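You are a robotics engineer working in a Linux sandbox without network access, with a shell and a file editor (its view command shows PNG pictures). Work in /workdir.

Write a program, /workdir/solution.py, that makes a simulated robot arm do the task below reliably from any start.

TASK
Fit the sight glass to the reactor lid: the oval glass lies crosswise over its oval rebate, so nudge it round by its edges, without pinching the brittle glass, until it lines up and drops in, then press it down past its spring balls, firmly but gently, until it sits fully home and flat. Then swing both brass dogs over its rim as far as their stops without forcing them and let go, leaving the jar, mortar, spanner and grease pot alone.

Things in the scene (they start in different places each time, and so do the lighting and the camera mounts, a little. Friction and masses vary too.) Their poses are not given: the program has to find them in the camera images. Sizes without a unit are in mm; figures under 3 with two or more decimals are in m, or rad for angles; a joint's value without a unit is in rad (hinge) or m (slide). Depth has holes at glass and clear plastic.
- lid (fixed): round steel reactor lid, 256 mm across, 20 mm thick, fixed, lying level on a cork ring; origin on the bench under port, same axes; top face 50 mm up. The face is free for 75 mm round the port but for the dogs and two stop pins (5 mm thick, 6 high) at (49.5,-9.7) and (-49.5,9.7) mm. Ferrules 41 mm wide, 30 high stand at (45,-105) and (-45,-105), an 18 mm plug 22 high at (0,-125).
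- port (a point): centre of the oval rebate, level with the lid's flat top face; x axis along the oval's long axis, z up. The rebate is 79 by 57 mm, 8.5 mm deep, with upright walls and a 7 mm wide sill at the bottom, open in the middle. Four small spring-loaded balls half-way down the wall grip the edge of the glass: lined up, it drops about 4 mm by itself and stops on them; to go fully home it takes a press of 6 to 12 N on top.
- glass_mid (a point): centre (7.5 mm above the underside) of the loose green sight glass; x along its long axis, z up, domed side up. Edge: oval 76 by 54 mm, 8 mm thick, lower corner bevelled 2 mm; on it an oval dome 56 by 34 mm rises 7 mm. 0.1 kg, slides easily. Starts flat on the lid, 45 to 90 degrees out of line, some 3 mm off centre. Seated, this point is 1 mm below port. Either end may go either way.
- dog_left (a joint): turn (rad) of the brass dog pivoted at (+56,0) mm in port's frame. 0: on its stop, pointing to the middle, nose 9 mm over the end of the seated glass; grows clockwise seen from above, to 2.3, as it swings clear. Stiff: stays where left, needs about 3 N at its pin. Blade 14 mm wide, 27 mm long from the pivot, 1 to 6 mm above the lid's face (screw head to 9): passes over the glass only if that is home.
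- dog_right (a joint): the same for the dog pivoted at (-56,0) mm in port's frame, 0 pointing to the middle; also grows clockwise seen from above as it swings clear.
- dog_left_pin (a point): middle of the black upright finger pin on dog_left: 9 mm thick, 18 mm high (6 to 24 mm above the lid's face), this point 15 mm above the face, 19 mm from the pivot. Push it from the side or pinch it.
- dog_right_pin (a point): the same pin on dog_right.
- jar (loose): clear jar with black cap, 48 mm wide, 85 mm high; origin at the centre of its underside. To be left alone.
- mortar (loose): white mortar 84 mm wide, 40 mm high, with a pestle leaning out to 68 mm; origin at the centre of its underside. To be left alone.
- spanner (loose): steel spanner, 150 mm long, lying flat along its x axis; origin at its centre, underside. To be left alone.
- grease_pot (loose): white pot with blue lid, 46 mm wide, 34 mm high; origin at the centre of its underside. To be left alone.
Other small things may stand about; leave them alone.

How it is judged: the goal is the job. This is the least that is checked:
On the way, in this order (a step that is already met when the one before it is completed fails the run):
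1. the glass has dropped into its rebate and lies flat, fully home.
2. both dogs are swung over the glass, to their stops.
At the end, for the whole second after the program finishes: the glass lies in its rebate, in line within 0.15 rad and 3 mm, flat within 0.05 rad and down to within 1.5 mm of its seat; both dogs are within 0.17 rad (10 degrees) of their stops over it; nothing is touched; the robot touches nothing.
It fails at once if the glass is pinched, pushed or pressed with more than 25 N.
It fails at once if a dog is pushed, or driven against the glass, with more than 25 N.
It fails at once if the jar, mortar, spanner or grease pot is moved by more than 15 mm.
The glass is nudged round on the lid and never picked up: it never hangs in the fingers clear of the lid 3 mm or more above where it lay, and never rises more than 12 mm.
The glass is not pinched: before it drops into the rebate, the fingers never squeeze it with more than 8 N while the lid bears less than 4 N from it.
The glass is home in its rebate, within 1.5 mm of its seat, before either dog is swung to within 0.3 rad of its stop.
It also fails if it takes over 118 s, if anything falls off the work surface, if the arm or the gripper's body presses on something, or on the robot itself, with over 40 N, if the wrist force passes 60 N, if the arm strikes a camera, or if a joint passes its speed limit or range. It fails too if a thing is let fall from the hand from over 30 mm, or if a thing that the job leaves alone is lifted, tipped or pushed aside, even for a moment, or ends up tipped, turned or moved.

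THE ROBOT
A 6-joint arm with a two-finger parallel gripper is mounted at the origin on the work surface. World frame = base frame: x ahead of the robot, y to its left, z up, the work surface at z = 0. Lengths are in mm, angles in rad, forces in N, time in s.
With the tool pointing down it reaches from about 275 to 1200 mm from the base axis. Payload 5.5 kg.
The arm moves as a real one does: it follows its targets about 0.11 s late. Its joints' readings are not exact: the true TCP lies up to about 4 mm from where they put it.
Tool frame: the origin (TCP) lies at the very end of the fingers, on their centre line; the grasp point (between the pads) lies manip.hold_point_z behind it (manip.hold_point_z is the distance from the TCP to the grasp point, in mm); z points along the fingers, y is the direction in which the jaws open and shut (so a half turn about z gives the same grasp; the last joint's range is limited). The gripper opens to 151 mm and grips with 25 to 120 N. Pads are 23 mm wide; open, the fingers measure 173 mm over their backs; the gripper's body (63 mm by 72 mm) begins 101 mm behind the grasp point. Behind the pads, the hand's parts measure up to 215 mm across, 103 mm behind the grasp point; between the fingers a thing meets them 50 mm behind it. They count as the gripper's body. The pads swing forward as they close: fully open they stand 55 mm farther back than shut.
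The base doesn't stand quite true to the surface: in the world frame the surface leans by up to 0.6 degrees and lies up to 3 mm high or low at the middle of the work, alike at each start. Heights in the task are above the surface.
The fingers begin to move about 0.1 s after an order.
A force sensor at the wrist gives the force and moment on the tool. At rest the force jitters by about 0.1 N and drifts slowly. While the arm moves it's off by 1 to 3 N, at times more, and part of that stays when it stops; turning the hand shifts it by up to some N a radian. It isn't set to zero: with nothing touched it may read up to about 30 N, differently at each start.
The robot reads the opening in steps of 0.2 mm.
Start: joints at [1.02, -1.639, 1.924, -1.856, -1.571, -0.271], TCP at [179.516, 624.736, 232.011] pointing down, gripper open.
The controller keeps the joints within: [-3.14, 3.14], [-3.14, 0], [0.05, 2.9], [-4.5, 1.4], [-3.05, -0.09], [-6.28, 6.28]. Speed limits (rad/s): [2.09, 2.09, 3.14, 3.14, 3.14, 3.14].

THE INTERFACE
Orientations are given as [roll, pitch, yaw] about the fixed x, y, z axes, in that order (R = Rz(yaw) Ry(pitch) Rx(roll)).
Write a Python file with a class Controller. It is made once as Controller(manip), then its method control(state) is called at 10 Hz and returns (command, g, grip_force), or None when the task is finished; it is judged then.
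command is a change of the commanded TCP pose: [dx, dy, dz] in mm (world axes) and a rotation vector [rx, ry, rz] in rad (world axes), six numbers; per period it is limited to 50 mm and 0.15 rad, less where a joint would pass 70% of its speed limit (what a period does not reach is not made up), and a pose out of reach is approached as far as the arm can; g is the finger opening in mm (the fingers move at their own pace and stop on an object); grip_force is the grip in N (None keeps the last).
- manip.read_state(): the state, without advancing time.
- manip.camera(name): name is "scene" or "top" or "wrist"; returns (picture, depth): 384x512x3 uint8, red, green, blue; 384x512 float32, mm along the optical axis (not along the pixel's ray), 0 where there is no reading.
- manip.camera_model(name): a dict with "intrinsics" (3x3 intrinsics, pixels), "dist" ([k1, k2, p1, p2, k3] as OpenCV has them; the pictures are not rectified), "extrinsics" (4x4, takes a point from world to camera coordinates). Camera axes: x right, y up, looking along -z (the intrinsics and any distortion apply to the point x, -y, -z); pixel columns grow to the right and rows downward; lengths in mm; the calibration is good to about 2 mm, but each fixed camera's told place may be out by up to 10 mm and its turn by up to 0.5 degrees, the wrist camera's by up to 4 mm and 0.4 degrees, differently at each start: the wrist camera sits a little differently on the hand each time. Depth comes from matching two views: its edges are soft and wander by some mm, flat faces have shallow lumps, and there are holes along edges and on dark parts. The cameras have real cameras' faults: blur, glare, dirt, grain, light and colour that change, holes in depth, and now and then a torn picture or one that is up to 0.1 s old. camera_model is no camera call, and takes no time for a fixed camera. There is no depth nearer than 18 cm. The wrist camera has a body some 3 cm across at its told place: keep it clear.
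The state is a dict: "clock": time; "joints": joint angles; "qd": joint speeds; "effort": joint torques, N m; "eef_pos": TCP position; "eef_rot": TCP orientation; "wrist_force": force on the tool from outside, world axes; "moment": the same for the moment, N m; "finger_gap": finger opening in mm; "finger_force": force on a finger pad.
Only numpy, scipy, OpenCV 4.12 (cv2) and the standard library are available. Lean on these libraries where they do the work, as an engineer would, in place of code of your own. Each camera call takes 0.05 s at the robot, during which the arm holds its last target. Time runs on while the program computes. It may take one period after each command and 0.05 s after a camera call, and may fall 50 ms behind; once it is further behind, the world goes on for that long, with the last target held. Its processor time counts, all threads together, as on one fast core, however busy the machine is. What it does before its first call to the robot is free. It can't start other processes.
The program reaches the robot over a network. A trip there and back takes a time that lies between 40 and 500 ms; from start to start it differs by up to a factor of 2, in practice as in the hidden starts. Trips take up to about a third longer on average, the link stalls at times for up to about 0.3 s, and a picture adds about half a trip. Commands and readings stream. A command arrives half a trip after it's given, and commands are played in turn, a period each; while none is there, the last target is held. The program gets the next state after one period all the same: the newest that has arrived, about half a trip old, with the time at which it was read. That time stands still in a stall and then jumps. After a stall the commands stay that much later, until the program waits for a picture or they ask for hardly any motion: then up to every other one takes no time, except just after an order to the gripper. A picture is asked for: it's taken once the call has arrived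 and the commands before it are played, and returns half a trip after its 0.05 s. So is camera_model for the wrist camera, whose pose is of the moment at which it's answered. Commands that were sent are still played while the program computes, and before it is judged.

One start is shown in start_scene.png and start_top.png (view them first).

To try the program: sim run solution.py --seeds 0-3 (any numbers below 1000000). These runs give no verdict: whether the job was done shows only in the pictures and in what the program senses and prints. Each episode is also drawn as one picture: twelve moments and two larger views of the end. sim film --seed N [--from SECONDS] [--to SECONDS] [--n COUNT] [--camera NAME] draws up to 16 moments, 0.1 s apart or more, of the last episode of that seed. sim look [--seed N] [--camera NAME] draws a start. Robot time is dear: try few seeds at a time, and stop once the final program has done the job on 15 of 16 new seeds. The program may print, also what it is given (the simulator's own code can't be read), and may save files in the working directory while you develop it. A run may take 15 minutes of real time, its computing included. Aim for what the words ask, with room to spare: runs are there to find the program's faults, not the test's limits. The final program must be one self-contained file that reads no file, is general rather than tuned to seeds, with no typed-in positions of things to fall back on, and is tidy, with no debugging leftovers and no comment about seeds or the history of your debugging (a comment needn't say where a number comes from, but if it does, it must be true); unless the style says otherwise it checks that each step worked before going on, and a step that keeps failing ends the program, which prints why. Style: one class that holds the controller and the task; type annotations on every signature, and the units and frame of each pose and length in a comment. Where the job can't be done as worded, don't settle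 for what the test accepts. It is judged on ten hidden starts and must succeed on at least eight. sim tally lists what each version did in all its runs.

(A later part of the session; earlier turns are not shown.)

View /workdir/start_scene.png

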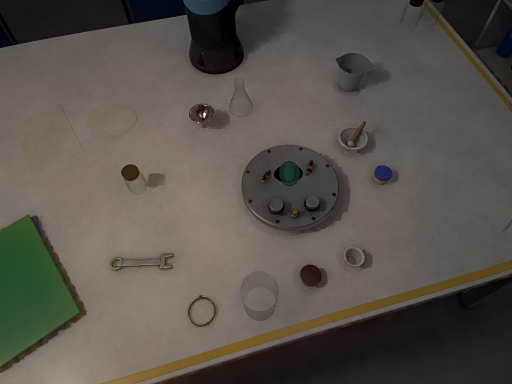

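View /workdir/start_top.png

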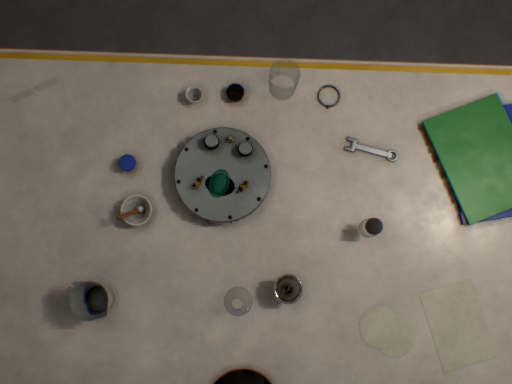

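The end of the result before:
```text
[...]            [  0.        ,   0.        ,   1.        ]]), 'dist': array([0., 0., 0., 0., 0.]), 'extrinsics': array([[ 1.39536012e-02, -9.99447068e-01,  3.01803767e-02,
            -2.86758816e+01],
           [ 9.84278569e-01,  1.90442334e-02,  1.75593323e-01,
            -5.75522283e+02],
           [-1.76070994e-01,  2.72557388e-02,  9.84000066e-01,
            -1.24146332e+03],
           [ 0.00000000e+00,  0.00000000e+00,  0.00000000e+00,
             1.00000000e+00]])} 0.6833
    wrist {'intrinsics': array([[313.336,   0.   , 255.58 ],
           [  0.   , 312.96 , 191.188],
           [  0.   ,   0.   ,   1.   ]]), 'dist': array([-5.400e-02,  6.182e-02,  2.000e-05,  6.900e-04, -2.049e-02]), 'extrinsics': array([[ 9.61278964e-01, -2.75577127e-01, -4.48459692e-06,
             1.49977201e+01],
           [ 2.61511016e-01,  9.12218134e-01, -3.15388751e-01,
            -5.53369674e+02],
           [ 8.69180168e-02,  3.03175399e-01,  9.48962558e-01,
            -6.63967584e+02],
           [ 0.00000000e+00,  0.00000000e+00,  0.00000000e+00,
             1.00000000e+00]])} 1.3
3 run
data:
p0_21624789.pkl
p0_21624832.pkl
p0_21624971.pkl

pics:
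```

```bash
cd /workdir; cat > dev/v0.py <<'E'
import pickle,glob,cv2,numpy as np
from scipy.spatial.transform import Rotation as R
rows=[]
for f in sorted(glob.glob('data/p0*')):
    d=pickle.load(open(f,'rb'))
    row=[]
    for n in ['scene','top','wrist']:
        row.append(d[n][0][0][:,:,::-1])
    z=d['top'][0][1]
    rows.append(np.hstack(row))
    T=np.eye(4);T[:3,:3]=R.from_euler('xyz',d['st']['eef_rot']).as_matrix();T[:3,3]=d['st']['eef_pos']
    print(np.round(np.linalg.inv(T)@np.linalg.inv(d['wrist'][1]['extrinsics']),3))
cv2.imwrite('pics/a.png',np.vstack(rows))
E
python3 dev/v0.py
```

View /workdir/pics/a.png

```text
[[ 1.00000e-03  9.49000e-01  3.15000e-01  8.45000e+01]
 [ 1.00000e+00 -1.00000e-03 -0.00000e+00 -1.54490e+01]
 [ 0.00000e+00  3.15000e-01 -9.49000e-01 -2.23556e+02]
 [ 0.00000e+00  0.00000e+00  0.00000e+00  1.00000e+00]]
[[ 1.00000e-03  9.49000e-01  3.15000e-01  8.45260e+01]
 [ 1.00000e+00 -1.00000e-03 -0.00000e+00 -1.54590e+01]
 [-0.00000e+00  3.15000e-01 -9.49000e-01 -2.23577e+02]
 [ 0.00000e+00  0.00000e+00  0.00000e+00  1.00000e+00]]
[[ 1.00000e-03  9.49000e-01  3.15000e-01  8.45160e+01]
 [ 1.00000e+00 -1.00000e-03 -0.00000e+00 -1.54220e+01]
 [ 0.00000e+00  3.15000e-01 -9.49000e-01 -2.23572e+02]
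 [ 0.00000e+00  0.00000e+00  0.00000e+00  1.00000e+00]]
```

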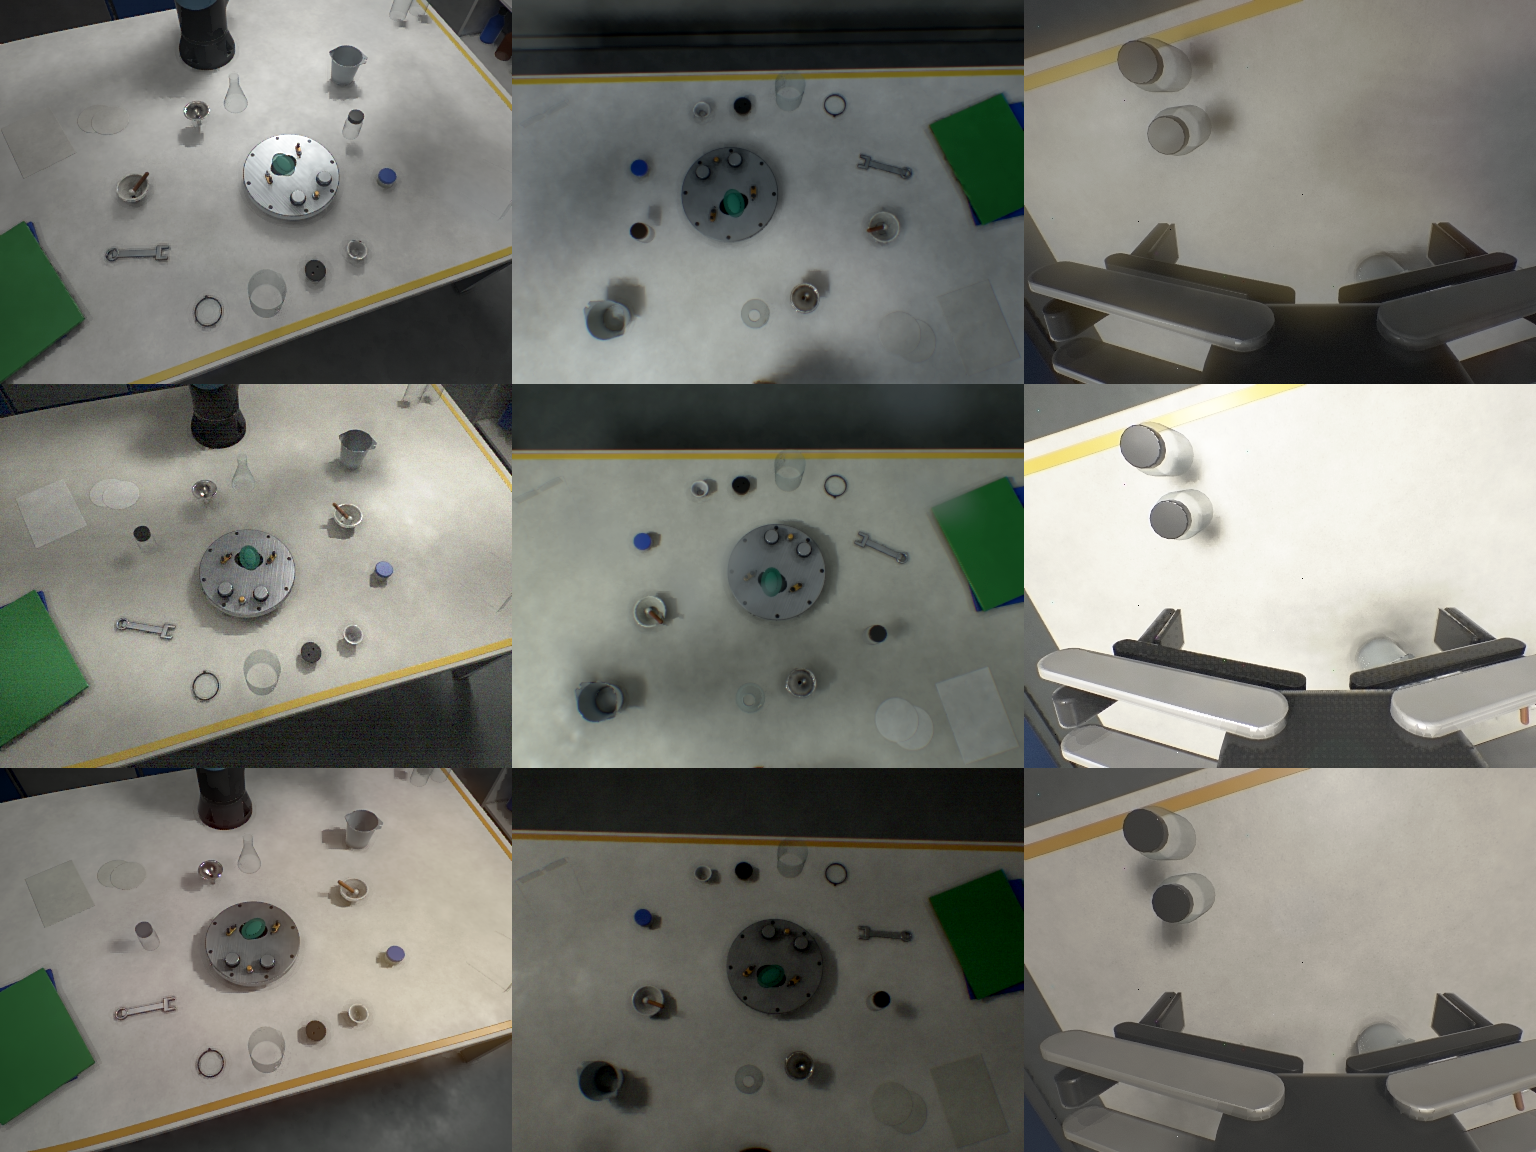

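```bash
cd /workdir; cat > dev/v1.py <<'E'
import pickle,glob,cv2,numpy as np
def cloud(depth,m):
    v,u=np.mgrid[:384,:512]
    p=cv2.undistortPoints(np.stack([u,v],-1).reshape(-1,1,2).astype(np.float32),m['intrinsics'],m['dist']).reshape(384,512,2)
    c=np.stack([p[...,0]*depth,-p[...,1]*depth,-depth],-1)
    T=np.linalg.inv(m['extrinsics'])
    return c@T[:3,:3].T+T[:3,3]
rows=[]
for f in sorted(glob.glob('data/p0*')):
    d=pickle.load(open(f,'rb'))
    row=[]
    for n in ['scene','top','wrist']:
        z=d[n][0][1];P=cloud(z,d[n][1])
        im=cv2.applyColorMap(np.clip((P[...,2]+20)*2,0,255).astype(np.uint8),cv2.COLORMAP_TURBO);im[z==0]=0
        row.append(im)
    rows.append(np.hstack(row))
cv2.imwrite('pics/a.png',np.vstack(rows))
E
python3 dev/v1.py
```

View /workdir/pics/a.png

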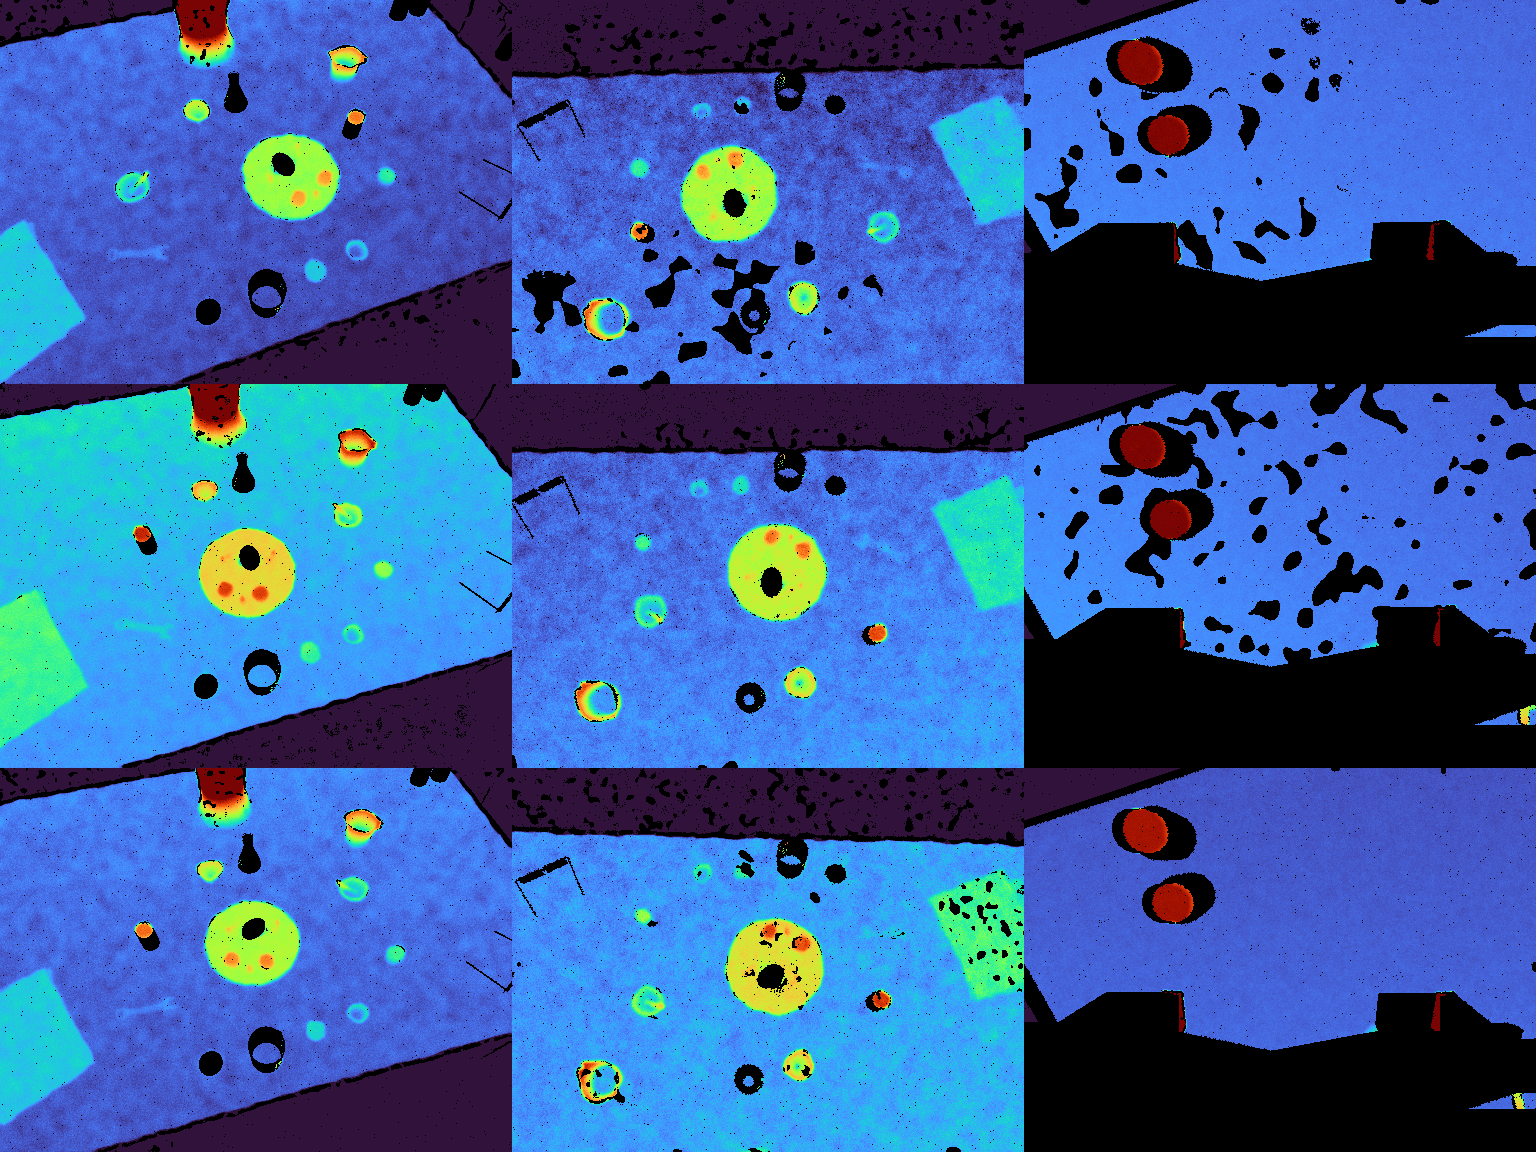

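```bash
cd /workdir; cat > dev/base.txt <<'E'
import numpy as np, pickle, time, cv2
from scipy.spatial.transform import Rotation as Rot
def cloud(depth,m):
    v,u=np.nonzero(depth>0)
    p=cv2.undistortPoints(np.stack([u,v],-1).reshape(-1,1,2).astype(np.float32),m['intrinsics'],m['dist']).reshape(-1,2)
    d=depth[v,u]
    c=np.stack([p[:,0]*d,-p[:,1]*d,-d],-1)
    T=np.linalg.inv(m['extrinsics'])
    return c@T[:3,:3].T+T[:3,3]
def rough(depth,m):
    P=cloud(depth,m); P=P[(P[:,0]>250)&(P[:,0]<900)&(abs(P[:,1])<450)&(P[:,2]>-40)]
    A=np.c_[P[:,:2],np.ones(len(P))]; c=np.array([0,0,np.median(P[:,2])])
    for t in (15,10,6):
        k=abs(P[:,2]-A@c)<t; c=np.linalg.lstsq(A[k],P[k,2],rcond=None)[0]
    h=P[:,2]-A@c
    Q=P[abs(h-50)<10]
    g=np.zeros((200,250),np.float32); g[((Q[:,0]-200)/4).astype(int),((Q[:,1]+500)/4).astype(int)]=1
    k=np.zeros((81,81),np.float32); cv2.circle(k,(40,40),40,-1,-1); cv2.circle(k,(40,40),32,1,-1)
    s=cv2.filter2D(g,-1,k); i,j=np.unravel_index(s.argmax(),s.shape)
    ce=np.array([202+4*i,-498+4*j]); F=P[(np.linalg.norm(P[:,:2]-ce,axis=1)<118)&(h>70)][:,:2]-ce
    F=F[np.linalg.norm(F,axis=1)>65]; d=F.mean(0); d/=np.linalg.norm(d)
    return ce, ce-30*d, np.arctan2(d[1],d[0])+np.pi/2
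def down(y): return Rot.from_euler('xyz',[np.pi,0,y])
class Base:
    def __init__(s,m):
        s.m=m; s.gen=None; s.g=151; s.log=[]; s.views=[]
    def control(s,st):
        s.st=st
        if s.gen is None:
            s.p=st['eef_pos'].copy(); s.yaw=st['eef_rot'][2]; s.gen=s.run()
        s.log.append((st,s.p.copy(),s.yaw,s.g))
        try: c=next(s.gen)
        except StopIteration:
            pickle.dump({'log':s.log,'views':s.views},open('data/%s_%d.pkl'%(s.tag,time.time()*1000%1e8),'wb')); return None
        return c,s.g,25
    def step(s,p,y):
        c=np.r_[p-s.p,0,0,y-s.yaw]; s.p=np.array(p,float); s.yaw=y; return c
    def move(s,p,y=None,v=250,w=1.0):
        y=s.yaw if y is None else y; p=np.array(p,float); p0=s.p.copy(); y0=s.yaw
        n=max(2,int(np.ceil(15*max(np.linalg.norm(p-p0)/v,abs(y-y0)/w))))
        for i in range(1,n+1):
            u=i/n; u=u*u*(3-2*u); yield s.step(p0+u*(p-p0),y0+u*(y-y0))
    def wait(s,n):
        for i in range(n): yield np.zeros(6)
    def look(s):
        yield from s.wait(4)
        im,d=s.m.camera('wrist'); mo=s.m.camera_model('wrist'); s.views.append((im,d,mo,s.m.read_state(),s.p.copy(),s.yaw))
E
cat dev/base.txt > dev/probe1.py; cat >> dev/probe1.py <<'E'
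class Controller(Base):
    tag='p1'
    def run(s):
        ce,port,yaw=rough(s.m.camera('top')[1],s.m.camera_model('top')); print(ce,port,yaw)
        y0=yaw-np.pi/2
        def at(y,back,z): return np.r_[port-back*np.array([np.cos(y),np.sin(y)]),z]
        yield from s.move(at(y0,40,200),y0)
        yield from s.move(at(y0,40,90),y0); yield from s.look()
        yield from s.move(at(y0,40,55),y0); yield from s.look()
        yield from s.move(at(y0,40,100),y0)
        s.g=60
        yield from s.wait(12); yield from s.look()
        for dy in (-1.57,1.57):
            yield from s.move(at(y0+dy,40,100),y0+dy); yield from s.look()
        yield from s.move(at(y0,0,90),y0); yield from s.look()
        for g in (60,0):
            s.g=g
            yield from s.move(at(y0,62,90),y0); yield from s.wait(8); yield from s.look()
            yield from s.move(at(y0,62,60),y0); yield from s.wait(6)
            f0=s.st['wrist_force'][2]
            while s.st['wrist_force'][2]-f0<4 and s.p[2]>30: yield s.step(s.p-[0,0,.3],s.yaw)
            yield from s.wait(8)
            print(g,s.st['finger_gap'],s.p,s.st['eef_pos'],s.st['wrist_force'][2]-f0)
            for i in range(12): yield s.step(s.p+[0,0,.2],s.yaw)
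            yield from s.move(at(y0,62,90),y0)
E
sim run dev/probe1.py --seeds 0-1; ls data pics
```

```text
seed 0: stopped at 32.81 s: the force at the wrist passed 60 N (32.81 s)
  peaks (forces smoothed over 0.04 s; joint_speed as a share of its limit): {'wrist_N': 60.71, 'joint_speed': 0.32}
  printed:
    [594 -46] [566.47136254 -34.07632105] 1.1620535745757885
seed 1: stopped at 42.05 s: the force at the wrist passed 60 N (42.05 s)
  peaks (forces smoothed over 0.04 s; joint_speed as a share of its limit): {'wrist_N': 60.34, 'joint_speed': 0.33}
  printed:
    [574  98] [544.88900527  90.75086311] 1.8148497392633574
    60 59.989 [484.72628282  75.76931353  39.9       ] [485.04098951  75.54952725  40.952056  ] 42.151504282499346
seed 0 drawn, picture: /workdir/pics/film_5_0.png
seed 1 drawn, picture: /workdir/pics/film_5_1.png
2 run
data:
p0_21624789.pkl
p0_21624832.pkl
p0_21624971.pkl

pics:
a.png
film_5_0.png
film_5_1.png
```

View /workdir/pics/film_5_1.png

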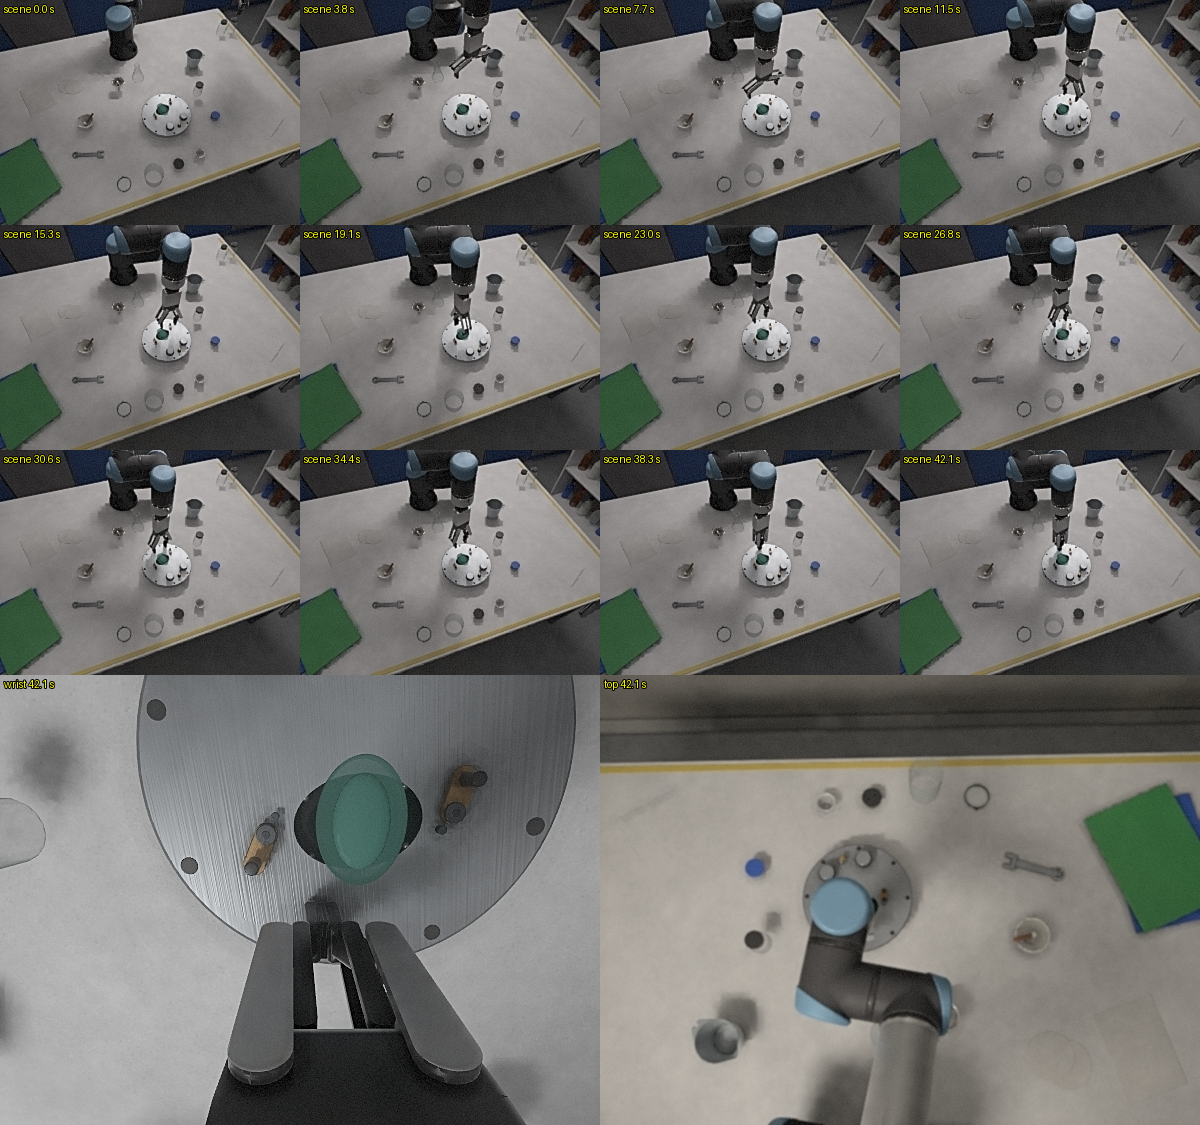

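```bash
cd /workdir; cat dev/base.txt > dev/probe1.py; cat >> dev/probe1.py <<'E'
class Controller(Base):
    tag='p1'
    def run(s):
        ce,port,yaw=rough(s.m.camera('top')[1],s.m.camera_model('top')); print(ce,port,yaw)
        y0=yaw-np.pi/2
        def at(y,back,z): return np.r_[port-back*np.array([np.cos(y),np.sin(y)]),z]
        yield from s.move(at(y0,40,200),y0)
        yield from s.move(at(y0,40,90),y0); yield from s.look()
        s.g=60
        yield from s.move(at(y0,50,90),y0)
        yield from s.wait(8); yield from s.look()
        for dy in (-1.57,1.57):
            yield from s.move(at(y0+dy,50,90),y0+dy); yield from s.look()
        yield from s.move(at(y0,0,90),y0); yield from s.look()
        for g,z in ((60,47),(0,56)):
            s.g=g
            yield from s.move(at(y0,62,90),y0); yield from s.wait(4); yield from s.look()
            yield from s.move(at(y0,62,z),y0); yield from s.wait(6)
            f0=s.st['wrist_force'][2]
            while s.st['wrist_force'][2]-f0<5 and s.p[2]>30: yield s.step(s.p-[0,0,.07],s.yaw)
            yield from s.wait(10)
            print(g,s.st['finger_gap'],s.p,s.st['eef_pos'],s.st['wrist_force'][2]-f0)
            for i in range(12): yield s.step(s.p+[0,0,.06],s.yaw)
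            yield from s.move(at(y0,62,90),y0)
E
sim run dev/probe1.py --seeds 1-2; ls data pics
```

```text
seed 1: ran (53.88 s)
  peaks (forces smoothed over 0.04 s; joint_speed as a share of its limit): {'wrist_N': 15.45, 'joint_speed': 0.34}
  printed:
    [574  98] [544.88900527  90.75086311] 1.8148497392633574
    60 59.989 [484.72628282  75.76931353  40.84      ] [484.84996311  75.67470079  41.20215015] 13.52161313912135
    0 0.0 [484.72628282  75.76931353  46.83      ] [484.79682101  75.69589978  47.11974351] 12.079400497300213
seed 2: ran (54.06 s)
  peaks (forces smoothed over 0.04 s; joint_speed as a share of its limit): {'wrist_N': 17.36, 'joint_speed': 0.33}
  printed:
    [570 -38] [543.14601531 -24.62601383] 1.108729057282125
    60 59.989 [487.64778027   3.01355759  41.4       ] [487.73878258   2.98045248  41.76341232] 14.929784420182838
    0 0.0 [487.64778027   3.01355759  47.11      ] [487.75253349   2.96540058  47.48125562] 14.877217000333042
seed 1 drawn, picture: /workdir/pics/film_7_1.png
seed 2 drawn, picture: /workdir/pics/film_7_2.png
2 run
data:
p0_21624789.pkl
p0_21624832.pkl
p0_21624971.pkl
p1_21847148.pkl
p1_21848804.pkl

pics:
a.png
film_5_0.png
film_5_1.png
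film_7_1.png
film_7_2.png
```

```bash
cd /workdir; cat > dev/v2.py <<'E'
import pickle,glob,cv2,numpy as np
np.set_printoptions(precision=2,suppress=True,linewidth=160)
rows=[]
for f in sorted(glob.glob('data/p1*')):
    d=pickle.load(open(f,'rb'))
    V=[v[0][:,:,::-1] for v in d['views']]
    z=d['views'][1][1]; im=cv2.applyColorMap(np.clip((z-220)*2,0,255).astype(np.uint8),cv2.COLORMAP_TURBO);im[z==0]=0
    rows+= [np.hstack(V[:3]),np.hstack([V[3],V[4],im])]
    for v in d['views']: print(v[3]['clock'],v[3]['eef_pos']-v[4])
cv2.imwrite('pics/a.png',np.vstack(rows))
L=d['log']
for i,(st,p,y,g) in enumerate(L):
    if i<150 and i%3==0 or i>len(L)-55: print(i,round(st['clock'],2),p,st['eef_pos']-p,round(st['eef_rot'][2]-y,3),st['wrist_force'],st['finger_gap'],g)
E
python3 dev/v2.py
```

View /workdir/pics/a.png

```text
5.775 [-0.01 -0.02  0.01]
7.7333 [-0.01 -0.    0.01]
11.0917 [ 0.01 -0.02  0.01]
16.8833 [ 0.03 -0.01  0.05]
20.2833 [-0.01 -0.01 -0.02]
22.0667 [-0.03 -0.02 -0.03]
35.8667 [-0.02  0.   -0.01]
6.4083 [0.03 0.02 0.02]
8.4583 [0.02 0.01 0.04]
11.95 [0.04 0.01 0.05]
17.8583 [0.03 0.01 0.02]
21.3333 [ 0.02  0.01 -0.  ]
23.2833 [-0.    0.   -0.01]
36.375 [0.03 0.03 0.03]
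0 0.0 [179.49 624.73 231.99] [0. 0. 0.] 0.0 [-0.17 -1.53 -6.24] 150.809 151
3 0.6 [184.05 615.93 231.54] [-4.48  8.75  0.46] 0.024 [-0.17 -1.4  -6.43] 150.809 151
6 0.89 [196.86 591.27 230.29] [-14.11  27.22   1.38] 0.075 [-0.02 -1.5  -5.73] 150.809 151
9 1.19 [216.56 553.31 228.37] [-22.58  43.6    2.26] 0.121 [-0.32 -3.29 -5.78] 150.809 151
12 1.49 [241.84 504.63 225.9 ] [-30.46  58.87   3.02] 0.163 [ 0.38 -1.62 -6.84] 150.809 151
15 1.79 [271.34 447.8  223.02] [-35.88  69.55   3.61] 0.193 [-0.63 -1.66 -6.7 ] 150.809 151
18 2.1 [303.74 385.39 219.86] [-38.8   75.38   3.93] 0.209 [-0.01 -1.52 -6.74] 150.809 151
21 2.4 [337.7  319.98 216.55] [-40.93  79.47   4.14] 0.221 [-1.68 -1.31 -5.96] 150.809 151
24 2.67 [371.88 254.14 213.22] [-45.16  87.76   4.5 ] 0.243 [-1.69 -1.69 -6.87] 150.809 151
27 3.0 [404.94 190.45 209.99] [-40.23  78.32   4.  ] 0.217 [-0.51 -2.42 -5.74] 150.809 151
30 3.3 [435.56 131.47 207.  ] [-37.5   72.99   3.72] 0.202 [-0.67 -3.1  -5.89] 150.809 151
33 3.58 [462.39  79.78 204.39] [-35.64  69.36   3.57] 0.192 [-0.35 -1.66 -5.7 ] 150.809 151
36 3.88 [484.1   37.96 202.27] [-28.62  55.6    2.85] 0.154 [-1.56 -1.21 -5.49] 150.809 151
39 4.18 [499.36   8.58 200.78] [-20.71  40.22   2.09] 0.111 [-2.75 -1.57 -5.82] 150.809 151
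42 4.5 [506.82  -5.79 200.05] [-10.32  20.1    1.05] 0.056 [-2.14 -1.17 -5.35] 150.809 151
45 4.73 [507.34  -6.79 178.19] [-2.96  5.78 22.13] 0.016 [-0.52 -2.26 -5.51] 150.809 151
48 5.06 [507.34  -6.79 111.81] [ 0.02  0.05 83.26] 0.0 [-1.89 -1.8  -5.6 ] 150.809 151
51 5.4 [507.34  -6.79  90.  ] [ 0.38 -0.11 47.27] 0.0 [-1.7  -0.73 -6.39] 150.809 151
54 5.68 [507.34  -6.79  90.  ] [-0.34  0.13  2.72] -0.0 [-0.98 -2.23 -7.89] 150.809 151
57 6.72 [498.39  -2.34  90.  ] [ 8.88 -4.37  0.03] 0.0 [-0.35 -2.1  -6.19] 150.809 60
60 7.02 [498.39  -2.34  90.  ] [ 0.4  -0.13  0.03] 0.0 [-1.4  -1.95 -5.94] 117.349 60
63 7.31 [498.39  -2.34  90.  ] [0.03 0.03 0.  ] -0.0 [-1.25 -1.87 -6.14] 64.53 60
66 7.61 [498.39  -2.34  90.  ] [ 0.04 -0.    0.02] -0.0 [-1.15 -1.82 -5.94] 59.989 60
69 8.56 [498.73  -2.22  90.  ] [-0.29 -0.14  0.06] 0.008 [-1.34 -2.06 -6.16] 59.989 60
72 8.8 [503.35  -0.67  90.  ] [-4.83 -1.66  0.02] 0.114 [-1.33 -2.14 -6.15] 59.989 60
75 9.14 [512.17   2.29  90.  ] [-10.41  -3.48   0.05] 0.244 [-1.12 -2.61 -6.53] 59.989 60
78 9.44 [523.6    6.12  90.  ] [-14.08  -4.72   0.03] 0.33 [-0.87 -1.85 -6.04] 59.989 60
81 9.7 [536.07  10.31  90.  ] [-17.38  -5.84   0.01] 0.407 [-0.99 -2.38 -6.02] 59.989 60
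84 10.03 [548.03  14.32  90.  ] [-17.02  -5.73   0.03] 0.399 [-2.15 -0.78 -5.69] 59.989 60
87 10.33 [557.89  17.63  90.  ] [-14.69  -4.91   0.06] 0.344 [-1.42 -1.46 -6.53] 59.989 60
90 10.66 [564.08  19.71  90.  ] [-9.19 -3.12  0.02] 0.216 [-1.02 -0.62 -6.91] 59.989 60
93 10.96 [565.4   20.15  90.  ] [-2.95 -0.99  0.03] 0.071 [-1.28 -1.16 -5.87] 59.989 60
96 11.25 [565.4   20.15  90.  ] [-0.08 -0.03  0.03] 0.003 [-1.85 -0.65 -6.37] 59.989 60
99 12.24 [564.9   19.14  90.  ] [0.53 0.97 0.04] -0.035 [-1.55 -0.93 -6.11] 59.989 60
102 12.55 [563.48  16.3   90.  ] [1.61 3.19 0.01] -0.111 [-1.49 -1.32 -6.44] 59.989 60
105 12.8 [561.29  11.89  90.  ] [2.91 5.74 0.05] -0.202 [-1.36 -0.3  -6.15] 59.989 60
108 13.09 [558.43   6.16  90.  ] [3.92 7.82 0.02] -0.274 [-1.43 -0.62 -6.18] 59.989 60
111 13.44 [555.06  -0.61  90.  ] [4.25 8.47 0.05] -0.296 [-1.58 -0.71 -6.55] 59.989 60
114 13.75 [551.29  -8.17  90.  ] [4.69 9.31 0.05] -0.326 [-1.47 -1.53 -6.66] 59.989 60
117 14.05 [547.27 -16.26  90.  ] [ 5.12 10.24  0.03] -0.359 [-1.23 -1.25 -5.92] 59.989 60
120 14.35 [543.11 -24.61  90.  ] [ 5.35 10.62  0.05] -0.372 [-1.64 -1.96 -6.49] 59.989 60
123 14.65 [538.95 -32.96  90.  ] [ 5.37 10.69  0.04] -0.374 [-1.57 -1.26 -5.77] 59.989 60
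126 14.95 [534.93 -41.04  90.  ] [ 5.19 10.41  0.01] -0.364 [-1.9  -2.41 -6.04] 59.989 60
129 15.22 [531.16 -48.6   90.  ] [ 5.22 10.44  0.  ] -0.366 [-0.49 -1.68 -6.14] 59.989 60
132 15.54 [527.79 -55.38  90.  ] [4.54 9.04 0.04] -0.317 [-1.13 -2.06 -6.48] 59.989 60
135 15.83 [524.93 -61.1   90.  ] [3.99 7.87 0.05] -0.277 [-0.57 -1.67 -5.7 ] 59.989 60
138 16.12 [522.74 -65.52  90.  ] [3.27 6.5  0.04] -0.229 [-0.83 -1.67 -6.37] 59.989 60
141 16.45 [521.32 -68.36  90.  ] [2.01 3.98 0.05] -0.139 [-0.33 -1.81 -6.54] 59.989 60
144 16.75 [520.82 -69.36  90.  ] [0.88 1.67 0.05] -0.059 [-0.59 -2.01 -5.97] 59.989 60
147 17.04 [520.82 -69.36  90.  ] [0.09 0.14 0.03] -0.006 [-0.11 -1.76 -6.4 ] 59.989 60
420 47.18 [487.65   3.01  49.07] [0.03 0.   0.28] 0.0 [-1.12 -1.8  -6.55] 0.0 0
421 47.23 [487.65   3.01  49.  ] [0.02 0.01 0.33] -0.0 [-1.44 -1.94 -6.33] 0.0 0
422 47.37 [487.65   3.01  48.93] [0.03 0.02 0.32] 0.0 [-1.32 -2.07 -6.52] 0.0 0
423 47.47 [487.65   3.01  48.86] [0.02 0.01 0.29] -0.0 [-1.2  -1.93 -6.22] 0.0 0
424 47.57 [487.65   3.01  48.79] [0.03 0.02 0.32] 0.0 [-1.27 -1.86 -6.01] 0.0 0
425 47.65 [487.65   3.01  48.72] [0.02 0.01 0.31] -0.0 [-1.41 -1.87 -6.02] 0.0 0
426 47.75 [487.65   3.01  48.65] [0.02 0.02 0.33] 0.0 [-1.55 -2.29 -6.14] 0.0 0
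427 47.87 [487.65   3.01  48.58] [0.01 0.03 0.28] 0.0 [-1.48 -1.83 -6.19] 0.0 0
428 47.97 [487.65   3.01  48.51] [0.02 0.01 0.3 ] -0.0 [-1.12 -1.82 -6.23] 0.0 0
429 48.08 [487.65   3.01  48.44] [0.03 0.01 0.29] -0.0 [-1.28 -2.02 -6.17] 0.0 0
430 48.17 [487.65   3.01  48.37] [0.05 0.   0.33] 0.0 [-1.42 -1.96 -6.15] 0.0 0
431 48.27 [487.65   3.01  48.3 ] [0.02 0.01 0.3 ] 0.0 [-1.19 -2.   -6.23] 0.0 0
432 48.38 [487.65   3.01  48.23] [0.03 0.   0.31] 0.0 [-1.32 -2.07 -6.01] 0.0 0
433 48.48 [487.65   3.01  48.16] [ 0.04 -0.01  0.3 ] -0.0 [-1.37 -1.89 -6.3 ] 0.0 0
434 48.57 [487.65   3.01  48.09] [0.05 0.02 0.32] 0.0 [-1.08 -2.02 -6.01] -0.0 0
435 48.66 [487.65   3.01  48.02] [0.02 0.02 0.3 ] 0.0 [-1.26 -1.99 -6.33] 0.0 0
436 48.73 [487.65   3.01  47.95] [0.02 0.02 0.31] 0.0 [-1.41 -1.97 -5.99] 0.0 0
437 48.88 [487.65   3.01  47.88] [0.02 0.   0.27] -0.0 [-1.39 -1.74 -6.21] 0.0 0
438 48.98 [487.65   3.01  47.81] [-0.    0.02  0.27] -0.0 [-1.14 -1.92 -6.41] 0.0 0
439 49.08 [487.65   3.01  47.74] [0.04 0.02 0.3 ] -0.0 [-1.38 -2.04 -6.28] 0.0 0
440 49.17 [487.65   3.01  47.67] [0.03 0.03 0.29] 0.0 [-1.08 -1.57 -6.  ] 0.0 0
441 49.27 [487.65   3.01  47.6 ] [0.03 0.03 0.3 ] 0.0 [-1.19 -2.06 -6.04] 0.0 0
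442 49.35 [487.65   3.01  47.53] [0.02 0.   0.31] -0.0 [-1.51 -1.88 -6.09] -0.0 0
443 49.47 [487.65   3.01  47.46] [0.03 0.01 0.3 ] 0.0 [-1.11 -1.84 -6.41] 0.0 0
444 49.58 [487.65   3.01  47.39] [0.   0.02 0.29] 0.0 [-1.14 -1.71 -6.25] 0.0 0
445 49.68 [487.65   3.01  47.32] [0.03 0.02 0.32] 0.0 [-1.72 -1.8  -5.02] 0.0 0
446 49.77 [487.65   3.01  47.25] [0.04 0.03 0.35] 0.0 [-2.46 -1.45 -3.52] 0.0 0
447 49.88 [487.65   3.01  47.18] [ 0.04 -0.03  0.38] -0.0 [-3.76 -1.16 -1.16] 0.0 0
448 49.98 [487.65   3.01  47.11] [ 0.06 -0.01  0.44] 0.0 [-4.68 -1.03  0.93] 0.0 0
449 50.06 [487.65   3.01  47.11] [ 0.05 -0.03  0.42] 0.0 [-5.95 -0.6   2.48] 0.0 0
450 50.16 [487.65   3.01  47.11] [ 0.1  -0.05  0.42] 0.0 [-6.99 -0.42  4.87] 0.0 0
451 50.28 [487.65   3.01  47.11] [ 0.07 -0.04  0.37] 0.0 [-8.68  0.1   7.88] 0.0 0
452 50.38 [487.65   3.01  47.11] [ 0.08 -0.05  0.38] 0.0 [-9.43  0.46  8.78] 0.0 0
453 50.48 [487.65   3.01  47.11] [ 0.08 -0.03  0.37] 0.0 [-9.32  0.07  9.06] 0.0 0
454 50.56 [487.65   3.01  47.11] [ 0.11 -0.05  0.4 ] 0.0 [-9.55  0.29  8.8 ] 0.0 0
455 50.68 [487.65   3.01  47.11] [ 0.08 -0.05  0.37] 0.0 [-9.41  0.48  8.72] 0.0 0
456 50.78 [487.65   3.01  47.11] [ 0.08 -0.03  0.36] 0.0 [-9.44  0.27  9.08] 0.0 0
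457 50.88 [487.65   3.01  47.11] [ 0.07 -0.06  0.38] 0.0 [-9.45  0.36  8.78] 0.0 0
458 50.97 [487.65   3.01  47.11] [ 0.1  -0.05  0.37] 0.0 [-9.48  0.4   8.78] 0.0 0
459 51.08 [487.65   3.01  47.17] [ 0.08 -0.03  0.3 ] 0.0 [-9.45  0.51  8.85] 0.0 0
460 51.17 [487.65   3.01  47.23] [ 0.11 -0.03  0.27] 0.0 [-9.31  0.36  8.68] 0.0 0
461 51.27 [487.65   3.01  47.29] [ 0.1  -0.04  0.21] 0.0 [-9.27  0.22  8.8 ] 0.0 0
462 51.38 [487.65   3.01  47.35] [ 0.11 -0.06  0.15] 0.0 [-8.76  0.27  7.8 ] 0.0 0
463 51.42 [487.65   3.01  47.41] [ 0.1  -0.05  0.1 ] 0.0 [-8.22  0.06  6.89] 0.0 0
464 51.58 [487.65   3.01  47.47] [ 0.07 -0.02  0.04] 0.0 [-6.66 -0.08  3.7 ] 0.0 0
465 51.68 [487.65   3.01  47.53] [ 0.05 -0.02 -0.01] 0.0 [-5.55 -0.66  1.82] 0.0 0
466 51.76 [487.65   3.01  47.59] [ 0.09 -0.04 -0.02] 0.0 [-4.92 -0.93  0.73] 0.0 0
467 51.88 [487.65   3.01  47.65] [ 0.07 -0.   -0.07] 0.0 [-3.83 -1.15 -1.65] 0.0 0
468 51.97 [487.65   3.01  47.71] [ 0.04  0.01 -0.14] -0.0 [-3.03 -1.21 -2.97] 0.0 0
469 52.08 [487.65   3.01  47.77] [ 0.01 -0.02 -0.18] -0.0 [-2.08 -1.72 -4.54] 0.0 0
470 52.16 [487.65   3.01  47.83] [ 0.06 -0.02 -0.18] -0.0 [-1.59 -1.48 -5.47] 0.0 0
471 52.28 [487.65   3.01  58.76] [  0.03  -0.   -11.08] -0.0 [-1.1  -1.79 -6.24] 0.0 0
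472 52.38 [487.65   3.01  79.07] [  0.07   0.01 -31.29] 0.0 [-1.15 -1.78 -6.06] 0.0 0
473 52.47 [487.65   3.01  90.  ] [  0.02   0.01 -42.22] -0.0 [-1.18 -1.8  -6.15] 0.0 0
```

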